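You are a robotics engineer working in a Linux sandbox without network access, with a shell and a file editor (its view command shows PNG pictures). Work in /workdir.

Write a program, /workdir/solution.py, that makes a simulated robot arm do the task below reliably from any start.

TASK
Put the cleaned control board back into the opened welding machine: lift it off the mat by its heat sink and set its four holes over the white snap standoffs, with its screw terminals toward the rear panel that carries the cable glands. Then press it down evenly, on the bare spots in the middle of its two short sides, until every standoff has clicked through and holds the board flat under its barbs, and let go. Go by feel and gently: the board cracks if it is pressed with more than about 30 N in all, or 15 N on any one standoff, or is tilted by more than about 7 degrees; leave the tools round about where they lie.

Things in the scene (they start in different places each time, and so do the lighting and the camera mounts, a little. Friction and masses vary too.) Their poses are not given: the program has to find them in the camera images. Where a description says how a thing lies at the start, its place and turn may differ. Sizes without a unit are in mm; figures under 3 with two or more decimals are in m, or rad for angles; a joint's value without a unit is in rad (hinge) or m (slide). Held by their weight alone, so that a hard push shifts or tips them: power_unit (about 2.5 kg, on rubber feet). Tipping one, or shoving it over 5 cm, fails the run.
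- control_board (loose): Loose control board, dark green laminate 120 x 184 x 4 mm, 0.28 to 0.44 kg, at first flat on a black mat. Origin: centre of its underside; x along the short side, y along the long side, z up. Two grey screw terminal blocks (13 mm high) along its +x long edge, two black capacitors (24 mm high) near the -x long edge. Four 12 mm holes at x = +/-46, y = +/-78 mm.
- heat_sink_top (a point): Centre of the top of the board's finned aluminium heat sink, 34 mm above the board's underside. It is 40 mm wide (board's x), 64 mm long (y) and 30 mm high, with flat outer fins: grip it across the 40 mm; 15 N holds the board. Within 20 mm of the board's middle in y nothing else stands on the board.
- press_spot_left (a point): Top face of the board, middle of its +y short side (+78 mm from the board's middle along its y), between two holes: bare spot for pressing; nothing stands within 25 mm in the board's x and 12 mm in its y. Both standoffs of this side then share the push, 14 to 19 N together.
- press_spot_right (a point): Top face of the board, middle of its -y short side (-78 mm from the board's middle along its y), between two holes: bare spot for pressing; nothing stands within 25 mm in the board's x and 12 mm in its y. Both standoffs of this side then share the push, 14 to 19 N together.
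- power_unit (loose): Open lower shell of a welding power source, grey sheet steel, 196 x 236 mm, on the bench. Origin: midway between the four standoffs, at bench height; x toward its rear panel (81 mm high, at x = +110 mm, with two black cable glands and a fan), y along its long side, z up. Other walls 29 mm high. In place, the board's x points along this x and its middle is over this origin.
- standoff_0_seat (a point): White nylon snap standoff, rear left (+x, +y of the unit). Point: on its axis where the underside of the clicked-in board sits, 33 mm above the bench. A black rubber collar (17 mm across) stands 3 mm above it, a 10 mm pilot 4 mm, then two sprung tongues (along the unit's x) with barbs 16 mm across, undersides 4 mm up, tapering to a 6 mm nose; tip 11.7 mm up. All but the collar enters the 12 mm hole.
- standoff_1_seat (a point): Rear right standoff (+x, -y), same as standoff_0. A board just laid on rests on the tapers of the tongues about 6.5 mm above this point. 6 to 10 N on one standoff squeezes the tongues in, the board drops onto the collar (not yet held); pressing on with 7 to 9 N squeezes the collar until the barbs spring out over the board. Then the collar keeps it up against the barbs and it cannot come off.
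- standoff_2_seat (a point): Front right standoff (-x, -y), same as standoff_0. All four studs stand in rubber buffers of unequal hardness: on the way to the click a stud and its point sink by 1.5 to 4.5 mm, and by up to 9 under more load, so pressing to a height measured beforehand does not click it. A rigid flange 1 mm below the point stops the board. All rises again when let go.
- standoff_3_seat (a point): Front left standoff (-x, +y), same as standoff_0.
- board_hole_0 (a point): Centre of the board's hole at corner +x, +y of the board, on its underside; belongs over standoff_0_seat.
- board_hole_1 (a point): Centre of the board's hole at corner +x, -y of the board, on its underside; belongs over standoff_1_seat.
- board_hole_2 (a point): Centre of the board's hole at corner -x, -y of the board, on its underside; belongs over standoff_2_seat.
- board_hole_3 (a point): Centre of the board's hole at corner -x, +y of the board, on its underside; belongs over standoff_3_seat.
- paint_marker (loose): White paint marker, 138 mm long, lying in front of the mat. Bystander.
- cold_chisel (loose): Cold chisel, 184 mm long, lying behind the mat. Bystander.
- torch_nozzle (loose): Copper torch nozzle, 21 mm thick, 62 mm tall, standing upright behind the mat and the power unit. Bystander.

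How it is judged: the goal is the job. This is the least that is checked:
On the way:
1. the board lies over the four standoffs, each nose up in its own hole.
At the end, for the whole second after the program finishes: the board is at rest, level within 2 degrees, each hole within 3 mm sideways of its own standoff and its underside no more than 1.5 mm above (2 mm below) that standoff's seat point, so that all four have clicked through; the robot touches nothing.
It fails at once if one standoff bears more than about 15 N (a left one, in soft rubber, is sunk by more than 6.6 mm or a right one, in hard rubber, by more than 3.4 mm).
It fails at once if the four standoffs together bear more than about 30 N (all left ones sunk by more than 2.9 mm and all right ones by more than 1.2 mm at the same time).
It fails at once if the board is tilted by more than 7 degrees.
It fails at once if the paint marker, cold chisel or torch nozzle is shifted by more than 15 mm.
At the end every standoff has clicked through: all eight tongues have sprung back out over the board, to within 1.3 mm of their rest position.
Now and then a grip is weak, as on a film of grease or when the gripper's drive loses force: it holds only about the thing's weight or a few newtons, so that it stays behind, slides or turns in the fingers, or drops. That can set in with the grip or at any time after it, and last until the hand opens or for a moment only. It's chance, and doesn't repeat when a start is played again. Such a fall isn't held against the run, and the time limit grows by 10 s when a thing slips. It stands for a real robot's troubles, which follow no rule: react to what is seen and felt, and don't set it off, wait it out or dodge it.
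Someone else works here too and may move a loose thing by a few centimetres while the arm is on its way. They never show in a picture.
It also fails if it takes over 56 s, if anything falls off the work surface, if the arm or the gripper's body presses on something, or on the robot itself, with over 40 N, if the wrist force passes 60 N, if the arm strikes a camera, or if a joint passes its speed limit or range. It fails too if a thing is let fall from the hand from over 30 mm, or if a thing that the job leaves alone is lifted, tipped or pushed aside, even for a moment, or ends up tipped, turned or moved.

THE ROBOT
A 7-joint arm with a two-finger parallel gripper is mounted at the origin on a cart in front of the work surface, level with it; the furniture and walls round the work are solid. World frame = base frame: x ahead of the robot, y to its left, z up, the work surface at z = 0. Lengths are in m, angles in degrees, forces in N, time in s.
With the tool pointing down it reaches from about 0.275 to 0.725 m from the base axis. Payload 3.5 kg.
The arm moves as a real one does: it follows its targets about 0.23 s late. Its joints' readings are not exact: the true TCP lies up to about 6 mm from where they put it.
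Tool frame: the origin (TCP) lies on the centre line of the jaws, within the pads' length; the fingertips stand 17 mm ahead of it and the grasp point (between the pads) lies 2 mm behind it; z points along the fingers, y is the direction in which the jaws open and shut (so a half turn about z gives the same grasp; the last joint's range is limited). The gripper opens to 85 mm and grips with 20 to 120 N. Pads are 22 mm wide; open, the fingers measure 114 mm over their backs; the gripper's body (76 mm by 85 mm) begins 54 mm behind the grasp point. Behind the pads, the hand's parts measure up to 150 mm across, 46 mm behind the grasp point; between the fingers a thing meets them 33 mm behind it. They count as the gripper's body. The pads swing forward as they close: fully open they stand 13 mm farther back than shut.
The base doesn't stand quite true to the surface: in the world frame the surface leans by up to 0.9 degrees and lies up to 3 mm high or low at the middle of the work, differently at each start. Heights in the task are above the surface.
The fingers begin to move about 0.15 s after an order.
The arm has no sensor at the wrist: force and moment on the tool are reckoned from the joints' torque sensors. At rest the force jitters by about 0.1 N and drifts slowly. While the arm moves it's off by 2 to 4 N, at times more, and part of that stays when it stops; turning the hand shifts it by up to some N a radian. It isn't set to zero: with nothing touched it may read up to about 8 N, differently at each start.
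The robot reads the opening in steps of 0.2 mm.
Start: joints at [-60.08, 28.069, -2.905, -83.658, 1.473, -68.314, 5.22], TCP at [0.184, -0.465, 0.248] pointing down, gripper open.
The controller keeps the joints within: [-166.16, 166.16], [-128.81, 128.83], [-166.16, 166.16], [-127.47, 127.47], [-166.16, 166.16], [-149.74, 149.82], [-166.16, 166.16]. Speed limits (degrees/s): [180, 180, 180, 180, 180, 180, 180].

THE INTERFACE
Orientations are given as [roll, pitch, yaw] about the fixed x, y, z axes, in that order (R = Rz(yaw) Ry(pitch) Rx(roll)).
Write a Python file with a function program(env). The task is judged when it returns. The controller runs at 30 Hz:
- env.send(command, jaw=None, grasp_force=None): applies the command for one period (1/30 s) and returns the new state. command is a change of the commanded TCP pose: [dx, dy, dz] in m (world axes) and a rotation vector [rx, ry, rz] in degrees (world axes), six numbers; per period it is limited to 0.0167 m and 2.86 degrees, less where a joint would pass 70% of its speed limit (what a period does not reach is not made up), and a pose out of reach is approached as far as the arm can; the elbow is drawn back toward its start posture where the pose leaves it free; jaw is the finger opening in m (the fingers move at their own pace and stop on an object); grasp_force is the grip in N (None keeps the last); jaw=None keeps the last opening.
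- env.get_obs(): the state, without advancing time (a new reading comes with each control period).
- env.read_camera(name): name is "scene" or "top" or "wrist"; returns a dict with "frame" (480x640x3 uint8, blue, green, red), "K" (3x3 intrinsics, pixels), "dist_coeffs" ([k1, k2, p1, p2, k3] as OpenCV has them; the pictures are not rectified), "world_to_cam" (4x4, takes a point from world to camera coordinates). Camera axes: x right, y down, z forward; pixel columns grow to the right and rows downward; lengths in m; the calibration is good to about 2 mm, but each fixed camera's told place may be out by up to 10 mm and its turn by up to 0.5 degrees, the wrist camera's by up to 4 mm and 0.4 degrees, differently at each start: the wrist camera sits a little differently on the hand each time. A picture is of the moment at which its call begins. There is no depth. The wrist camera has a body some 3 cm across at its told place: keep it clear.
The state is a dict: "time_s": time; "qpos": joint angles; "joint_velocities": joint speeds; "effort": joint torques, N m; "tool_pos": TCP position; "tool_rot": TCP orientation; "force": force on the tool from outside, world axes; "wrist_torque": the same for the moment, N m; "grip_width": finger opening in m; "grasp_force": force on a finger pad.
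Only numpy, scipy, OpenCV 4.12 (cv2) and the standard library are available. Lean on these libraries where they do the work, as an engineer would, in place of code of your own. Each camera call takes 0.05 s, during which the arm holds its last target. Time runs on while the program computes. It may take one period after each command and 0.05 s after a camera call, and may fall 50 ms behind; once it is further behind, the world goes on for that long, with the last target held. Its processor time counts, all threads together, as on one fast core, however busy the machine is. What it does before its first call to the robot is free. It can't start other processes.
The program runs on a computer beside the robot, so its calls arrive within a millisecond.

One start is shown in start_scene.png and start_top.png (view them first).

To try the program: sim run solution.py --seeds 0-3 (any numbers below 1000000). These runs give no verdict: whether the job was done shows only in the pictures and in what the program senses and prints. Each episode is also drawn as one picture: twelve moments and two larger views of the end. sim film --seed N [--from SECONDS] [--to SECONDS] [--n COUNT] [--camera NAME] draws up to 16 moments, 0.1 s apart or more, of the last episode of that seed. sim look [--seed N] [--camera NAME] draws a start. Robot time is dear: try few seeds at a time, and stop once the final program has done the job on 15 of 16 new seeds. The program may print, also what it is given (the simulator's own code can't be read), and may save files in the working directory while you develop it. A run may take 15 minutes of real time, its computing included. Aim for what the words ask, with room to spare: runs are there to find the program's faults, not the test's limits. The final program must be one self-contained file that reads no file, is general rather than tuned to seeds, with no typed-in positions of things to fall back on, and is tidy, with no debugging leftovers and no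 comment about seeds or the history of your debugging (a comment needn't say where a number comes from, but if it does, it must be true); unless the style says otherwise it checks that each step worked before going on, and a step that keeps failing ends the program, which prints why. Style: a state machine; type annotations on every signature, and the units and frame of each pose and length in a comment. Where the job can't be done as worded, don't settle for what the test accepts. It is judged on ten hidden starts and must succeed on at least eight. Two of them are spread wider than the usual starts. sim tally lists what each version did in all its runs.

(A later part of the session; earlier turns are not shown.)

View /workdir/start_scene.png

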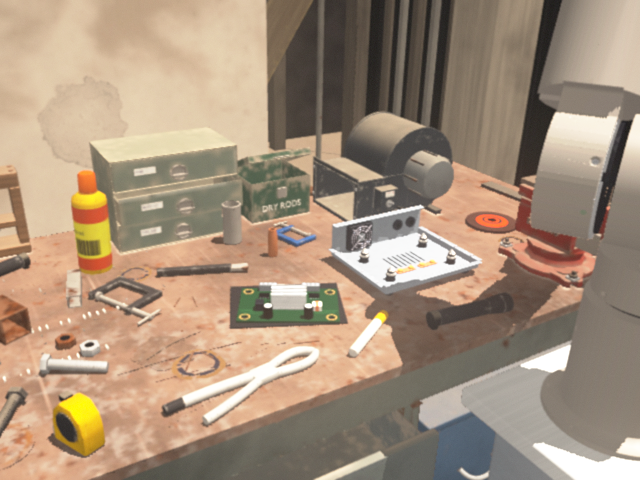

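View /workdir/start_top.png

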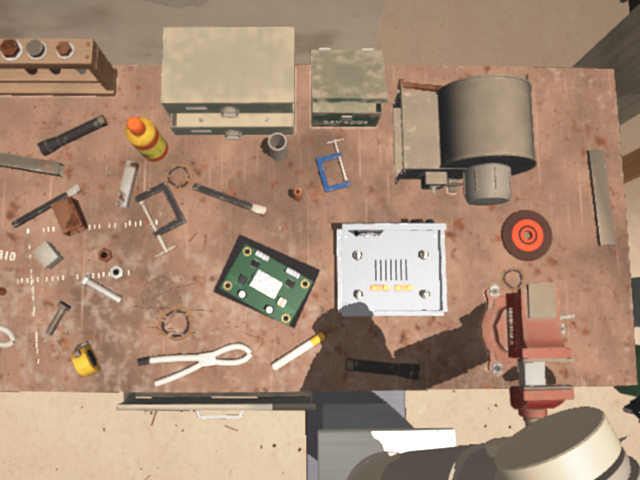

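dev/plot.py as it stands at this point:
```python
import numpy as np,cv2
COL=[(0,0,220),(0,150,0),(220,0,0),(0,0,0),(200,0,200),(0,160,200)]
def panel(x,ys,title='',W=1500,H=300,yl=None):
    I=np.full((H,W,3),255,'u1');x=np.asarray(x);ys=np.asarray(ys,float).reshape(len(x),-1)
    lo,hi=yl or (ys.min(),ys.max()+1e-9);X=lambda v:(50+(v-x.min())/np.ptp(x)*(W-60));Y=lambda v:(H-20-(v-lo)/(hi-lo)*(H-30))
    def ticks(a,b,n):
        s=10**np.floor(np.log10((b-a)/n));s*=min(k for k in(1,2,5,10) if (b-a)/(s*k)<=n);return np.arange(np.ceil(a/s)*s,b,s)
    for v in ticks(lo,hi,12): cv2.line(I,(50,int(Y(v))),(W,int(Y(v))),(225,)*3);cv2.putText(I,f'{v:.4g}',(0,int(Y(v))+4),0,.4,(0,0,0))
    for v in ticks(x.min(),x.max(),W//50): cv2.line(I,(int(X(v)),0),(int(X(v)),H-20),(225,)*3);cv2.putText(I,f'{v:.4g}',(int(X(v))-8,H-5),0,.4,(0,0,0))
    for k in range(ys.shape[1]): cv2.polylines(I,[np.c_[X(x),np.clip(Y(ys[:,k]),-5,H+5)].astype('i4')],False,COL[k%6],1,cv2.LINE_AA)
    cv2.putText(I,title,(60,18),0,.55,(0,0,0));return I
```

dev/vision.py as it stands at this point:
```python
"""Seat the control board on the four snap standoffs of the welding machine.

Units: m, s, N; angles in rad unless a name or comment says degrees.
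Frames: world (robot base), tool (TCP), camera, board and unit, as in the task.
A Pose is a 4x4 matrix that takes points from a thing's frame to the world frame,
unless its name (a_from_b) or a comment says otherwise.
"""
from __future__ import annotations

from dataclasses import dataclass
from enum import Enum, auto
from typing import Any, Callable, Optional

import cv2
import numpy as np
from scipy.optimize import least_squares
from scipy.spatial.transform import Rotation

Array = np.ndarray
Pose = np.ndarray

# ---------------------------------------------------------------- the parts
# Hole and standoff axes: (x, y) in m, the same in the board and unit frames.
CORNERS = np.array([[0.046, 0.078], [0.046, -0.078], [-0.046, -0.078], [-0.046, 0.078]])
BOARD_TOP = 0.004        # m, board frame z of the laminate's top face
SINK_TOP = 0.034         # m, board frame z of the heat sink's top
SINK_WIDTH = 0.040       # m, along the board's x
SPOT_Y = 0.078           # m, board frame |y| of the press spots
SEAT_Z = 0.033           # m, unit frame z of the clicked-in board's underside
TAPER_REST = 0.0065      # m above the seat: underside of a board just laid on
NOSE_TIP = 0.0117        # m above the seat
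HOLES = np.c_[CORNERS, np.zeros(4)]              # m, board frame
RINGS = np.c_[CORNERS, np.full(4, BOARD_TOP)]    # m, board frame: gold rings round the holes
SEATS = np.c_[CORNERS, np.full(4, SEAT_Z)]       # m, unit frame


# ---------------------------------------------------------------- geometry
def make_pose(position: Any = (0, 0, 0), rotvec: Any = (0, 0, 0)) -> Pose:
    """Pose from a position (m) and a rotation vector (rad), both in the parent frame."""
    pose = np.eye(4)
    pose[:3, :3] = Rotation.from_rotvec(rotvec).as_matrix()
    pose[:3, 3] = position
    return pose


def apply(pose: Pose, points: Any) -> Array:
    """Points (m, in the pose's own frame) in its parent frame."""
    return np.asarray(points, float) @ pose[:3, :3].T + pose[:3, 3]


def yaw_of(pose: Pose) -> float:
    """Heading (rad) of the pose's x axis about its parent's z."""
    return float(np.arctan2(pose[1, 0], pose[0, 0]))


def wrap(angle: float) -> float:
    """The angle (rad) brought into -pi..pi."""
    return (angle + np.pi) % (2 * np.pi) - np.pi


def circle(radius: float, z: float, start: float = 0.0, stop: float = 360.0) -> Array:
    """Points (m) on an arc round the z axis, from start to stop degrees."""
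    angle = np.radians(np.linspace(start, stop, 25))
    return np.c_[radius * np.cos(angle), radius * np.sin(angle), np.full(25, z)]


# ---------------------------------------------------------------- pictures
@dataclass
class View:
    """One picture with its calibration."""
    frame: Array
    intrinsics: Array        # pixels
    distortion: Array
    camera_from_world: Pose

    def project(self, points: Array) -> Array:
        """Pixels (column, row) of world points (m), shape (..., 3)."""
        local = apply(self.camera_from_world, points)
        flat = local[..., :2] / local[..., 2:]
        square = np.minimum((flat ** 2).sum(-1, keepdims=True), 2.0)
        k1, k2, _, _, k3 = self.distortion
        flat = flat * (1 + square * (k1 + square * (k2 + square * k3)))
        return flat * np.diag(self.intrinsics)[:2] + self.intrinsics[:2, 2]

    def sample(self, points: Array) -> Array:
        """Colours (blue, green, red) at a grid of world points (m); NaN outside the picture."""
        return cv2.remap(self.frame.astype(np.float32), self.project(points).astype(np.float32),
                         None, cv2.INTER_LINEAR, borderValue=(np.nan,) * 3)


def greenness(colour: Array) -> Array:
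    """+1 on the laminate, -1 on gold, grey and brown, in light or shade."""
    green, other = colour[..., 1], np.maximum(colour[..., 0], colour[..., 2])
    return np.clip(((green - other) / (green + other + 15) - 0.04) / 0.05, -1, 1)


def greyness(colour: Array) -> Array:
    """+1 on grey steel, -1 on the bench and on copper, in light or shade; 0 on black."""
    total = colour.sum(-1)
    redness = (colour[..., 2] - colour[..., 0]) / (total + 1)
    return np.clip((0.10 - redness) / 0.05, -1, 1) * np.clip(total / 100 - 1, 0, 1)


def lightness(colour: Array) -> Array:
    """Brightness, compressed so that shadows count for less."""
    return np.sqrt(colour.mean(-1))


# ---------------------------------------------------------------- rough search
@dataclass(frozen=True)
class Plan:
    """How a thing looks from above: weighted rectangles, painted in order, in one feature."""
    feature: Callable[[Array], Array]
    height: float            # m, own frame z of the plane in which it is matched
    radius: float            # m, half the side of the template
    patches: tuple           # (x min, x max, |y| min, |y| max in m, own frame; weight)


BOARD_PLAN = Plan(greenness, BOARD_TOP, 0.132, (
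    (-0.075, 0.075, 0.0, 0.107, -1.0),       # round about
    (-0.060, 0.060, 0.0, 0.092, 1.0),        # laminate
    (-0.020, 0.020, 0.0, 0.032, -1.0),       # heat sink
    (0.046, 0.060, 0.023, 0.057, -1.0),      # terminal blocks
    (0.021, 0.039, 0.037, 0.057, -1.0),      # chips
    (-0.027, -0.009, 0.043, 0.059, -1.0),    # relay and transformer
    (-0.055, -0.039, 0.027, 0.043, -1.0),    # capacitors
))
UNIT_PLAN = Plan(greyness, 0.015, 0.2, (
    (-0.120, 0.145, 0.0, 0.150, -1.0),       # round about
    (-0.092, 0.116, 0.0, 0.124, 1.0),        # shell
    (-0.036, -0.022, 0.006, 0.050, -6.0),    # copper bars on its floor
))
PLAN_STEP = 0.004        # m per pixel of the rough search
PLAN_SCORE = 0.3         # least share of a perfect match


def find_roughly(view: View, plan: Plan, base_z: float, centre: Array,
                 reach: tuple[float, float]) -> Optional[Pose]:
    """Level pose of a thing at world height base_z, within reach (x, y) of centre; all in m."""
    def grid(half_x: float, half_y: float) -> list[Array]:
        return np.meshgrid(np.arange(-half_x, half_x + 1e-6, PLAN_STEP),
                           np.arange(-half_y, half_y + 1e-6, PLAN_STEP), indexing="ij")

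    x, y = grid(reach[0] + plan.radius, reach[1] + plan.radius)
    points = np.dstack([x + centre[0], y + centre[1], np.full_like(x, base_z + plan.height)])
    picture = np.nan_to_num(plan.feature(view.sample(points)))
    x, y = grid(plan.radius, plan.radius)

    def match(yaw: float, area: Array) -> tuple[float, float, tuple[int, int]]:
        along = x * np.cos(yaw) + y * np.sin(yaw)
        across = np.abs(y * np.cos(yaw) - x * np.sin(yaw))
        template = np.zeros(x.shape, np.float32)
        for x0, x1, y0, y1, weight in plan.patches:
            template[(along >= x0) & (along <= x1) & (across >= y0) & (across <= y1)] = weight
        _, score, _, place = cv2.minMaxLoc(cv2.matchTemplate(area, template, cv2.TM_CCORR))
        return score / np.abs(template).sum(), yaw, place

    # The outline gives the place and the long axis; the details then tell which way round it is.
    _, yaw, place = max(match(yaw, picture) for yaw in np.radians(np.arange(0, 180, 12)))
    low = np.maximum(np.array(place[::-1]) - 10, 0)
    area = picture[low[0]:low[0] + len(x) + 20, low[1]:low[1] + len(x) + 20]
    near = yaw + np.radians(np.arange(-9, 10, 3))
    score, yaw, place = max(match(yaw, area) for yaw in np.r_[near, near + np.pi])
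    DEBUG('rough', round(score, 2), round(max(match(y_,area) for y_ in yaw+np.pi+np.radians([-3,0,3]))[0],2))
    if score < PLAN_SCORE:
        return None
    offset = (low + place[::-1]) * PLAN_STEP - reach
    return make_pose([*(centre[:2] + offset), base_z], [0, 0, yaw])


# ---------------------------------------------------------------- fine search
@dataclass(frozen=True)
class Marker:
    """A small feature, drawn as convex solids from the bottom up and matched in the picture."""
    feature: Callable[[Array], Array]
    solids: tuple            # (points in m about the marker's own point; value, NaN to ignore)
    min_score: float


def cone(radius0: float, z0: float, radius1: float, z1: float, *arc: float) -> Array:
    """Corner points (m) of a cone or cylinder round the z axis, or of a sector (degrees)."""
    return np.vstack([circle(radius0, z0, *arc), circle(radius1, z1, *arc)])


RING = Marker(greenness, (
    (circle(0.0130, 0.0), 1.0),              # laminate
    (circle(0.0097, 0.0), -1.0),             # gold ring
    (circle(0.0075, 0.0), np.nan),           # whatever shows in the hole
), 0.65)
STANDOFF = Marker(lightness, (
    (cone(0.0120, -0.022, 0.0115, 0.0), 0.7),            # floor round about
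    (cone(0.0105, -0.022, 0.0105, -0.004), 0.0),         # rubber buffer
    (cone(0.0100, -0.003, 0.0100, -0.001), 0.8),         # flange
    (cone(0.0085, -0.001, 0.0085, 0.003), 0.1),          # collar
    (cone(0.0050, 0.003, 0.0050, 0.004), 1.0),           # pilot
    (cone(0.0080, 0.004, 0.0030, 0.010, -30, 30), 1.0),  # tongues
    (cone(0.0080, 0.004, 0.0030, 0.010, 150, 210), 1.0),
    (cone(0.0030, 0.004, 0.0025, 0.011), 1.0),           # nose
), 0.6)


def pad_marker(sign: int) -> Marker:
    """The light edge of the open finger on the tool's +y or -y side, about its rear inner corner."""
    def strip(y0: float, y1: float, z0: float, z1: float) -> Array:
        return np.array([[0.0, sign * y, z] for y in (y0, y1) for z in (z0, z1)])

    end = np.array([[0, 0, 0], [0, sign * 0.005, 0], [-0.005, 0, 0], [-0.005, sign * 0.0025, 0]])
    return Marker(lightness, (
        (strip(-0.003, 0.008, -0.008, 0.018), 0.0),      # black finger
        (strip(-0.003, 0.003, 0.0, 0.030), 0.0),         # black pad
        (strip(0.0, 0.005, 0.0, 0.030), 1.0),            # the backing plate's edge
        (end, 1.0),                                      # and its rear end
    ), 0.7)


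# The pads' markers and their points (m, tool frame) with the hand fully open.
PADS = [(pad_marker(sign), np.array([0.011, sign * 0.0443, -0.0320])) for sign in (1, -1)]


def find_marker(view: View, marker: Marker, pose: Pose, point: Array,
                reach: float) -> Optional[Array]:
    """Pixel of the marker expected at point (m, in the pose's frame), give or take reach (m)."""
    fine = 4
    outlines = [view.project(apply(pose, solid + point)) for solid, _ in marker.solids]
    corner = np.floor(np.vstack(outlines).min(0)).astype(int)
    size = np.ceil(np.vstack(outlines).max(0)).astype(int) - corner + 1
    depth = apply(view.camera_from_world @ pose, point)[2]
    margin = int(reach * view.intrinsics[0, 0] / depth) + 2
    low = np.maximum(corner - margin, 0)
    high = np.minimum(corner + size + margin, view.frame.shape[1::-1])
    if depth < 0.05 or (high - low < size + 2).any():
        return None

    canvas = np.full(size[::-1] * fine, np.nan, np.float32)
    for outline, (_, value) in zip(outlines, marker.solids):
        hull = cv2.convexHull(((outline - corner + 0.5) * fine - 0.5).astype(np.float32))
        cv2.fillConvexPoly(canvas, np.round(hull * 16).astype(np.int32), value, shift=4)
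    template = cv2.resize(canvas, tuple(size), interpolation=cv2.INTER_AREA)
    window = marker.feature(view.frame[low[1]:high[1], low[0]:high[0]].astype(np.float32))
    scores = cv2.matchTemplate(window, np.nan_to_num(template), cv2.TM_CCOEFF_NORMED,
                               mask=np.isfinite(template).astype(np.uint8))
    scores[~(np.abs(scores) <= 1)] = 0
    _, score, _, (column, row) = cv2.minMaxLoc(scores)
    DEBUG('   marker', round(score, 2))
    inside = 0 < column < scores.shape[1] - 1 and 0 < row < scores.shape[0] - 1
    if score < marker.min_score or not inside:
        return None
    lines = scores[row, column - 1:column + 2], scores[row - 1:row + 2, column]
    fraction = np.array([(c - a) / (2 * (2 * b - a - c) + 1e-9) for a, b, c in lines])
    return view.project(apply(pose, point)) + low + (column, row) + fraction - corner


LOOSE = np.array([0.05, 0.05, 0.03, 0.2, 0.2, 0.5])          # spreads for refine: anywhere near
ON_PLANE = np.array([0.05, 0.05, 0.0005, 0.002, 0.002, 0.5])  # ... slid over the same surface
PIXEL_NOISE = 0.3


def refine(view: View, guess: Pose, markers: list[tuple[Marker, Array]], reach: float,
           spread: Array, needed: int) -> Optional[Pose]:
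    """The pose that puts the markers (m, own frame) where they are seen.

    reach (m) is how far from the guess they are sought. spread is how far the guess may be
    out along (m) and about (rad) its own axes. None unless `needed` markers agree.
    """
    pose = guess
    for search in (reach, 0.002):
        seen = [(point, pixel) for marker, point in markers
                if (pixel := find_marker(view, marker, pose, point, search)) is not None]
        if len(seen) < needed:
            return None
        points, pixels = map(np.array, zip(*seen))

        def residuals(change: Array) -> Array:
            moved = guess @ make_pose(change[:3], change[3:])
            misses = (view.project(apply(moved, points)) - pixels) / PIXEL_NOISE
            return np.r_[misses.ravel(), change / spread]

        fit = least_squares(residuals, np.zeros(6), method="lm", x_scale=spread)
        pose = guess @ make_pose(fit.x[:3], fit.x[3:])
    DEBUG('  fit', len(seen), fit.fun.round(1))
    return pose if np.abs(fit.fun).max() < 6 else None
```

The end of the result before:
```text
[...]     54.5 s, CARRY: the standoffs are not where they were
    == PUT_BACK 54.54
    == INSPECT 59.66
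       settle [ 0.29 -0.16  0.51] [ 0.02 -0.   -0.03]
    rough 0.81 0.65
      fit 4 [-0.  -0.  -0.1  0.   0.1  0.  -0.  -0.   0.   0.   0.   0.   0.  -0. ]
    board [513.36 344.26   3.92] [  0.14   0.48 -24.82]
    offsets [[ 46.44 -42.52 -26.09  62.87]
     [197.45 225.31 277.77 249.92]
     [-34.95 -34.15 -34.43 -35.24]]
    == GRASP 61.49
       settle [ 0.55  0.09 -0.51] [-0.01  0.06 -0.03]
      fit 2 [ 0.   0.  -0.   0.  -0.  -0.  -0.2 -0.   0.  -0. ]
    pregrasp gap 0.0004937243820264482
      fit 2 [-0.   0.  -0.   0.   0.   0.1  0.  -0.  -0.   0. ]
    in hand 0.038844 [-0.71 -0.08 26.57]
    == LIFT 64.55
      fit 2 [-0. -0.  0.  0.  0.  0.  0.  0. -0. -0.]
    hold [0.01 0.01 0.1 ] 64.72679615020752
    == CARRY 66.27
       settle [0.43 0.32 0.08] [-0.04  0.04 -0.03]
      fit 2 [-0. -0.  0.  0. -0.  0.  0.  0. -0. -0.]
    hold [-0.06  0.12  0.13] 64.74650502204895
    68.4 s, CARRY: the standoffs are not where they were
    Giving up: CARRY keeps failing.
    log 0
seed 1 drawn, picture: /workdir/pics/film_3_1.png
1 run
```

```bash
cd /workdir/dev; cat > show.py <<'E'
import pickle,sys,numpy as np,cv2
from plot import panel
L,C,N=pickle.load(open(f'logs/{sys.argv[1]}.pkl','rb'))
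t0,t1=map(float,sys.argv[2:4]) if len(sys.argv)>2 else (0,99)
I=[]
for i,(n,c,o) in enumerate(C):
    if t0<=o['time_s']<=t1:
        f=c['frame'].copy();cv2.putText(f,f"{i} {o['time_s']:.1f}",(5,20),0,.7,(255,255,0),2);I.append(f)
I=I[:12]
while len(I)%3 or not I: I.append(np.zeros((480,640,3),'u1'))
cv2.imwrite('../m.png',np.vstack([np.hstack(I[i:i+3]) for i in range(0,len(I),3)]))
cz=np.cumsum([c[2] for _,c in L]);k=[i for i,(o,_) in enumerate(L) if t0<=o['time_s']<=t1];L=[L[i] for i in k];cz=cz[k]
g=lambda n:np.array([o[n] for o,_ in L]);t=g('time_s');z=g('tool_pos')[:,2];cz=cz+np.median(z-cz)
cv2.imwrite('../m3.png',np.vstack([panel(t,np.c_[z,cz]*1e3,'z',yl=(z.min()*1e3-2,min(z.max(),z.min()+.04)*1e3)),panel(t,g('force'),'F'),panel(t,np.c_[g('grip_width')*1e3,g('grasp_force')],'width, grip'),panel(t,g('wrist_torque'),'M')]))
E
python3 show.py 0 0 29
```

View /workdir/m3.png

```bash
cd /workdir/dev; python3 - <<'E'
import pickle,numpy as np,cv2
L,C,N=pickle.load(open('logs/0.pkl','rb'))
print([(i,round(c[2]['time_s'],1)) for i,c in enumerate(C)])
I=[C[i][1]['frame'] for i in (2,3,4,5,6,15,19,20,18)]
cv2.imwrite('../m2.png',np.vstack([np.hstack(I[i:i+3]) for i in range(0,len(I),3)]))
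print(N[-8:])
E
```

View /workdir/m2.png

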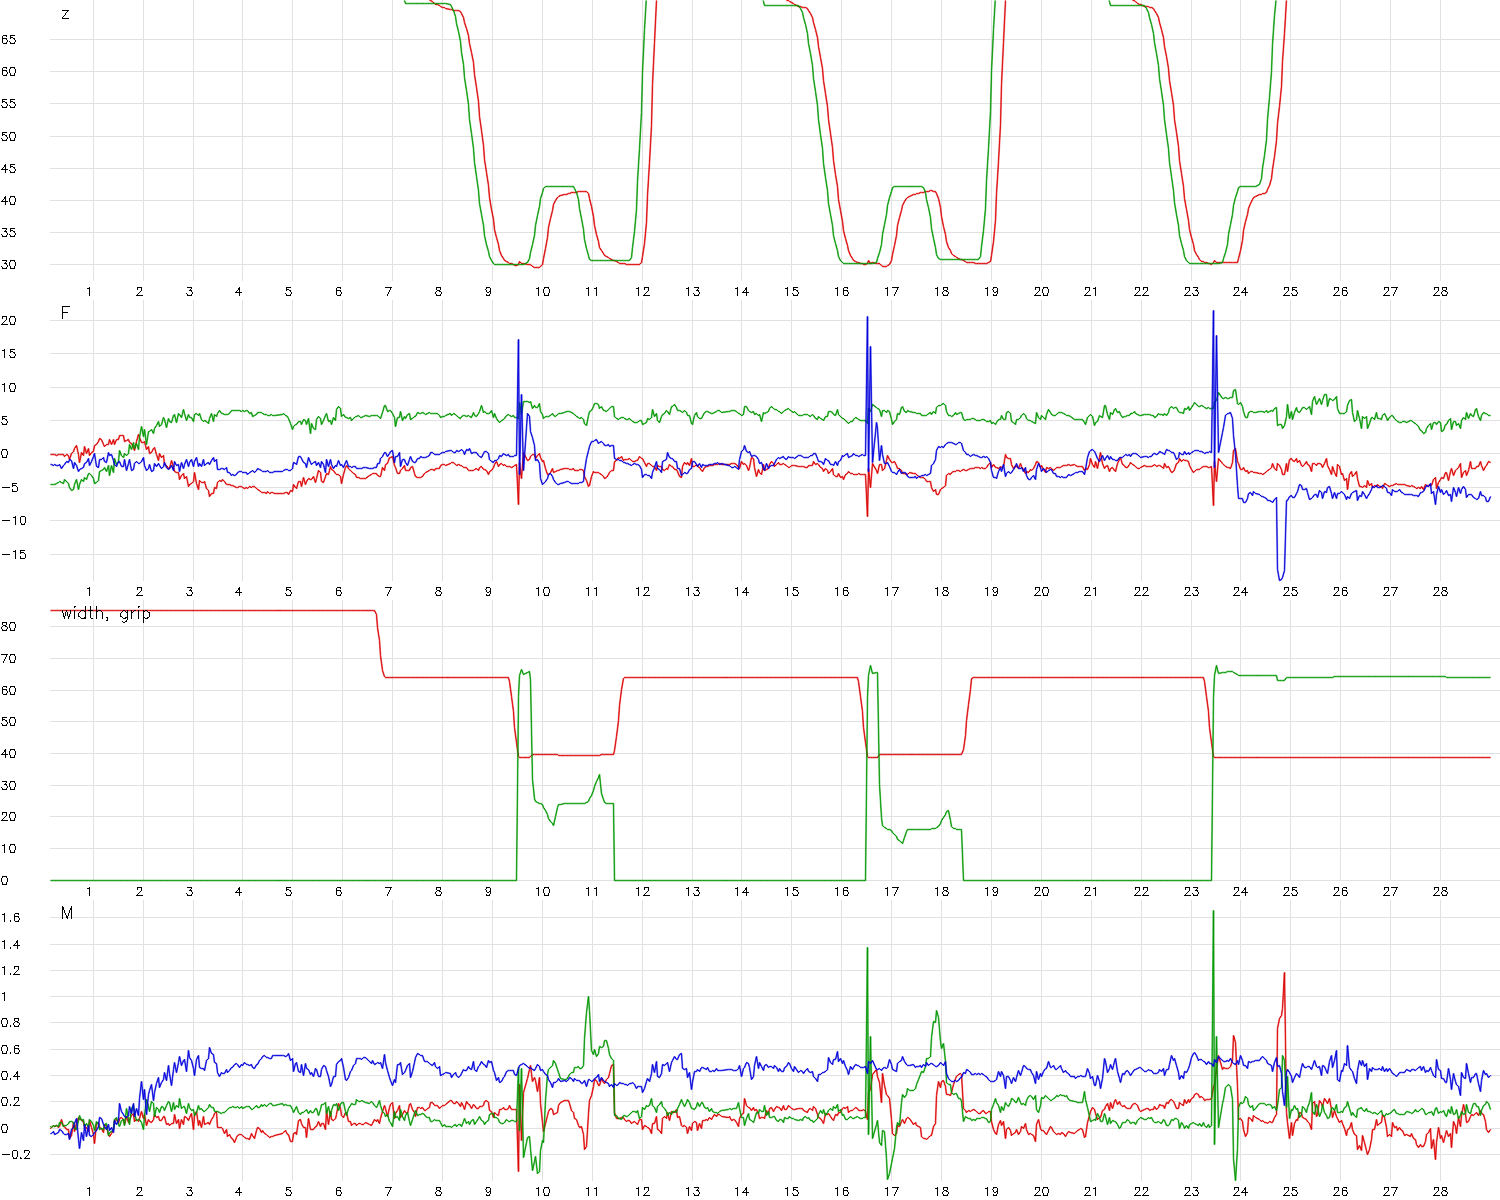

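```text
[(0, 0.0), (1, 0.1), (2, 4.6), (3, 6.5), (4, 8.1), (5, 9.6), (6, 10.4), (7, 13.6), (8, 15.1), (9, 16.6), (10, 17.4), (11, 20.6), (12, 22.0), (13, 23.5), (14, 24.3), (15, 27.3), (16, 33.9), (17, 35.4), (18, 36.9), (19, 37.7), (20, 40.7), (21, 47.7), (22, 49.2), (23, 50.7), (24, 51.5), (25, 54.5), (26, 61.5), (27, 63.0), (28, 64.5), (29, 65.3), (30, 68.4)]
[('   marker', 0.95), ('   marker', 0.96), ('   marker', 0.96), ('   marker', 0.97), ('  fit', 2, array([-0., -0.,  0.,  0., -0.,  0.,  0.,  0., -0., -0.])), ('hold', array([-0.05761528,  0.11634482,  0.13354298]), 64.74650502204895), ('   marker', 0.49), ('   marker', 0.62)]
```

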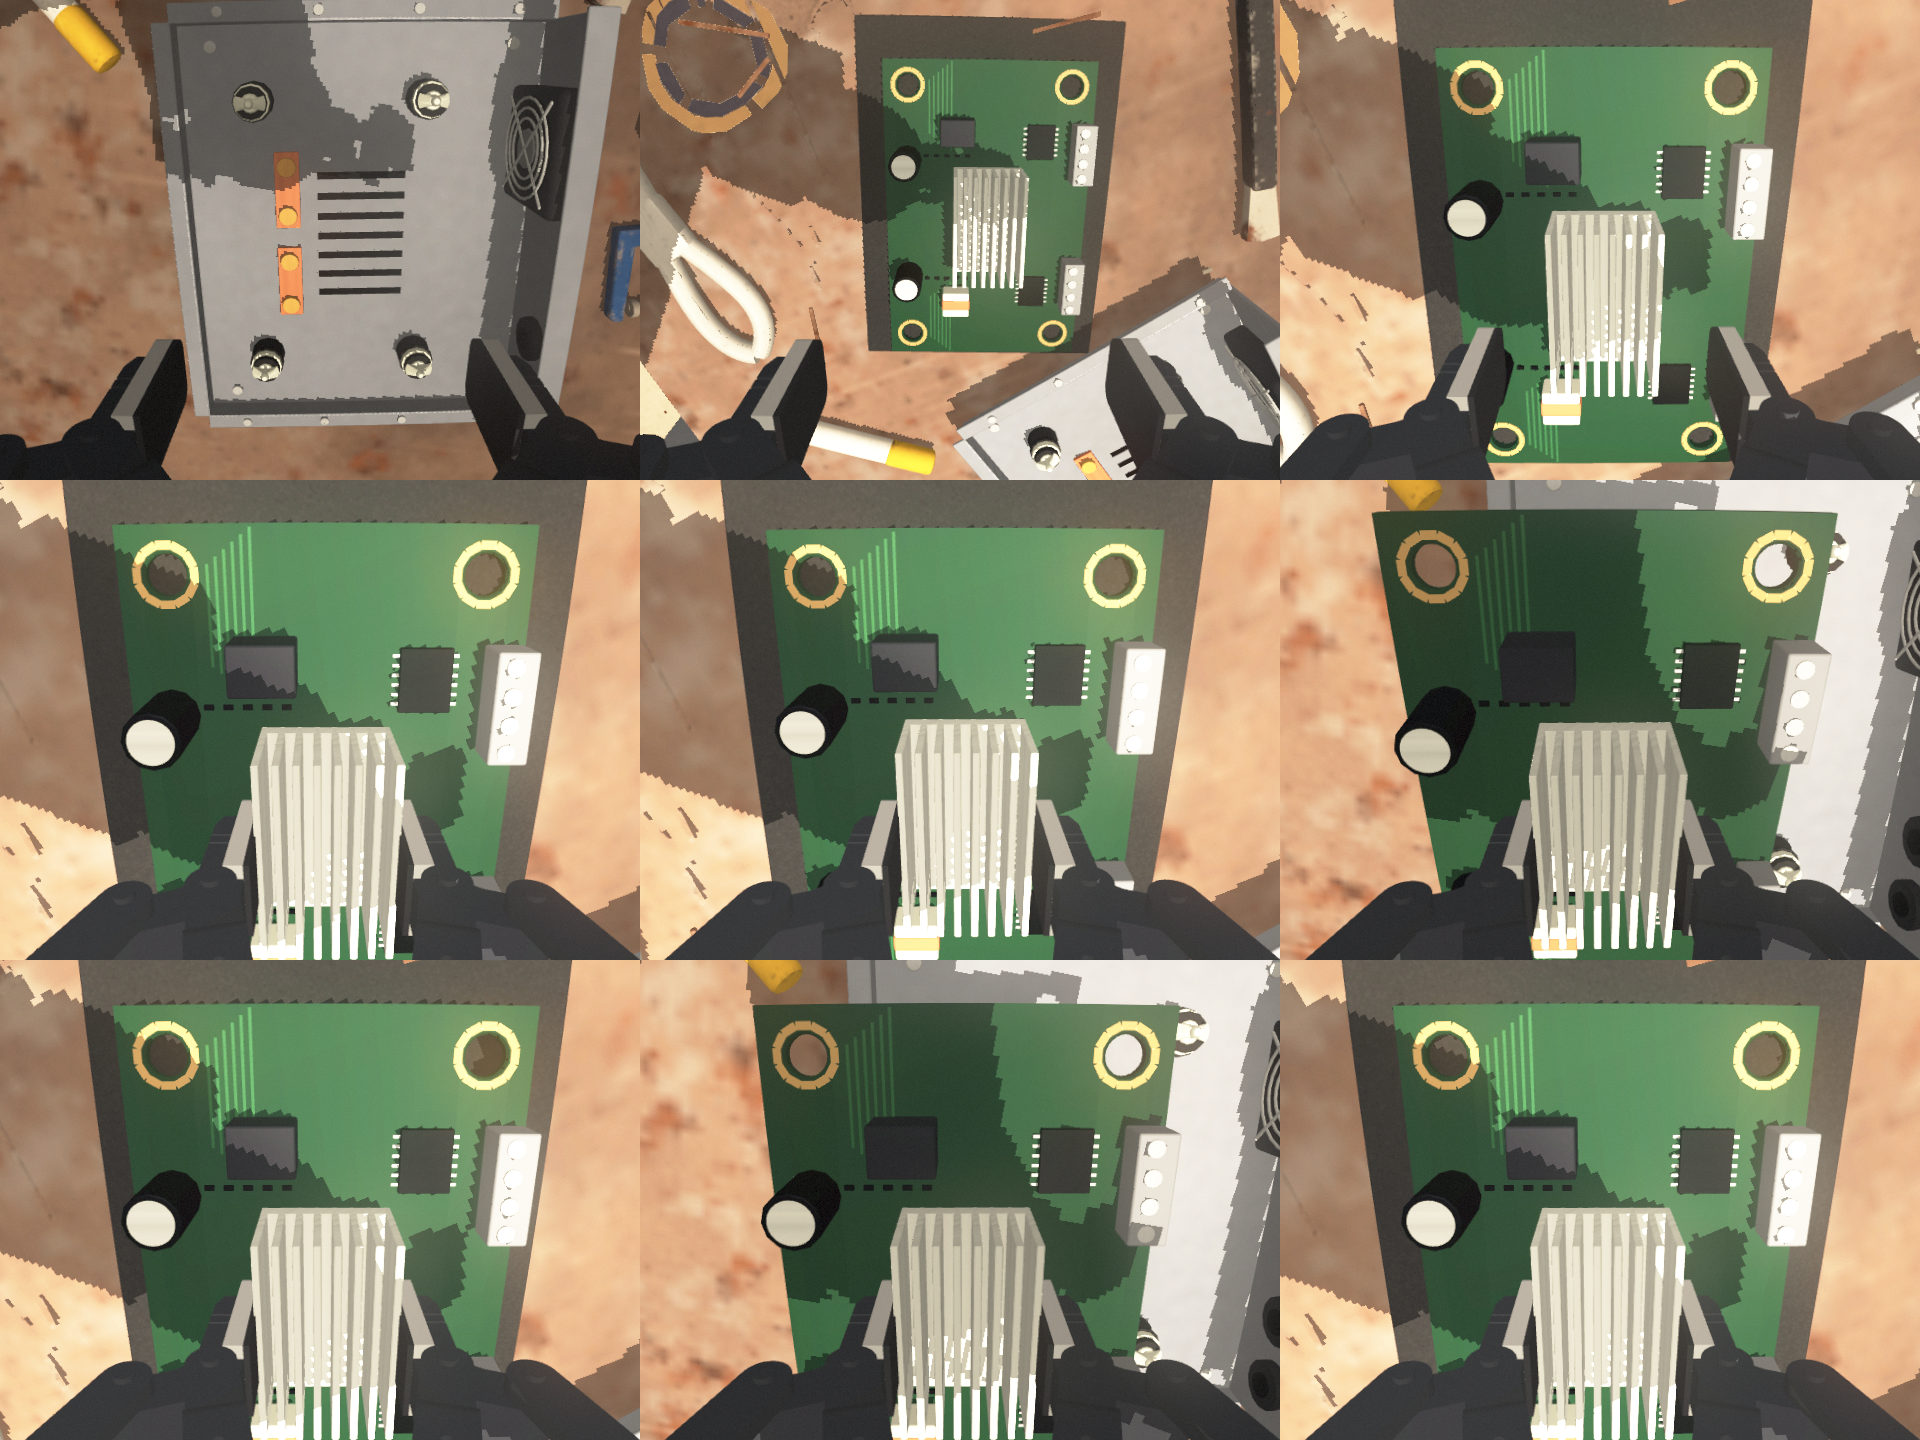

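```bash
cd /workdir/dev; cat > t3.py <<'E'
import pickle,time
SC=[]
def DEBUG(*a):
    if 'marker' in a[0]: SC.append(a[1])
exec(open('vision.py').read().replace("round(score, 2))\n    inside","score)\n    inside"))
from scipy.optimize import minimize
cv2.setNumThreads(1)
np.set_printoptions(precision=2,suppress=True)
L,C,N=pickle.load(open('logs/0.pkl','rb'));D,_=pickle.load(open('p1.pkl','rb'))
V=lambda c:View(c['frame'],c['K'],c['dist_coeffs'],c['world_to_cam'])
RM=[(RING,p) for p in RINGS]
# capacitor position
obs=[]
for i,caps in ((3,[(263.5,166.5),(266,290)]),(4,[(186.5,217.5)])):
    v=V(C[i][1]);T=find_roughly(v,BOARD_PLAN,.004,np.array([.51,.34]),(.1,.1));T=refine(v,T,RM,.015,LOOSE,3)
    CAP=Marker(lightness,((circle(.008,0),0.),(circle(.0065,0),1.)),.5)
    for s in (1,-1)[:len(caps)]:
        px=find_marker(v,CAP,T,np.array([-.047,.035*s,.028]),.005)
        f=least_squares(lambda p:v.project(apply(T,[p[0],p[1],.028]))-px,[-.047,.035*s]);print(f.x*1e3,SC[-1])
views=[]
for c in (C[2][1],D['u1'][0]):
    v=V(c);T=find_roughly(v,UNIT_PLAN,0,np.array([.53,.12]),(.08,.08));T=refine(v,T,[(STANDOFF,p) for p in SEATS],.015,LOOSE,4);views+=[(v,T,p) for p in SEATS]
views+=[(V(D['u2'][0]),T,p) for p in SEATS[1:3]]+[(V(D['u3'][0]),T,SEATS[3])]
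def mk(p):
    rb,zb,zt,rf,zf,vf,a,zn,vc,vfl=p;m=.001
    return Marker(lightness,((cone((rb+1.5)*m,zb*m,.0115,0),vfl),(cone(rb*m,zb*m,rb*m,zt*m),0.),(cone(rf*m,zf*m,rf*m,-.001),vf),(cone(.0085,-.001,.0085,.003),vc),(cone(.005,.003,.005,.004),1.),(cone(.008,.004,.003,zn*m,-a,a),1.),(cone(.008,.004,.003,zn*m,180-a,180+a),1.),(cone(.003,.004,.0025,.011),1.)),.1)
def cost(p):
    SC.clear();M=mk(p)
    for v,T,q in views: find_marker(v,M,T,q,.002)
    return -np.mean(SC)
p=np.array([10.5,-22,-4,10,-3,.8,30,10,.1,.7]);st=np.array([.4,2,2,.3,.7,.1,3,1,.1,.1]);b=cost(p);print(b,np.array(SC))
for it in range(7):
    for k in range(len(p)):
        for s in(1,-1):
            q=p.copy();q[k]+=s*st[k];c=cost(q)
            if c<b: b,p=c,q;break
    if it in(3,5): st/=2
cost(p);print(p,b,np.array(SC))
E
python3 t3.py
```

```text
[-46.89  36.04] 0.9839831590652466
[-46.94 -36.04] 0.9526697993278503
[-46.49  35.67] 0.9482323527336121
-0.7827716578136791 [0.8  0.82 0.8  0.81 0.78 0.79 0.72 0.81 0.76 0.71 0.81]
[ 10.3  -18.5   -7.     9.25  -4.92   1.    31.5    7.5    0.15   0.72] -0.8511974540623751 [0.84 0.87 0.87 0.86 0.88 0.84 0.79 0.9  0.81 0.79 0.91]
```

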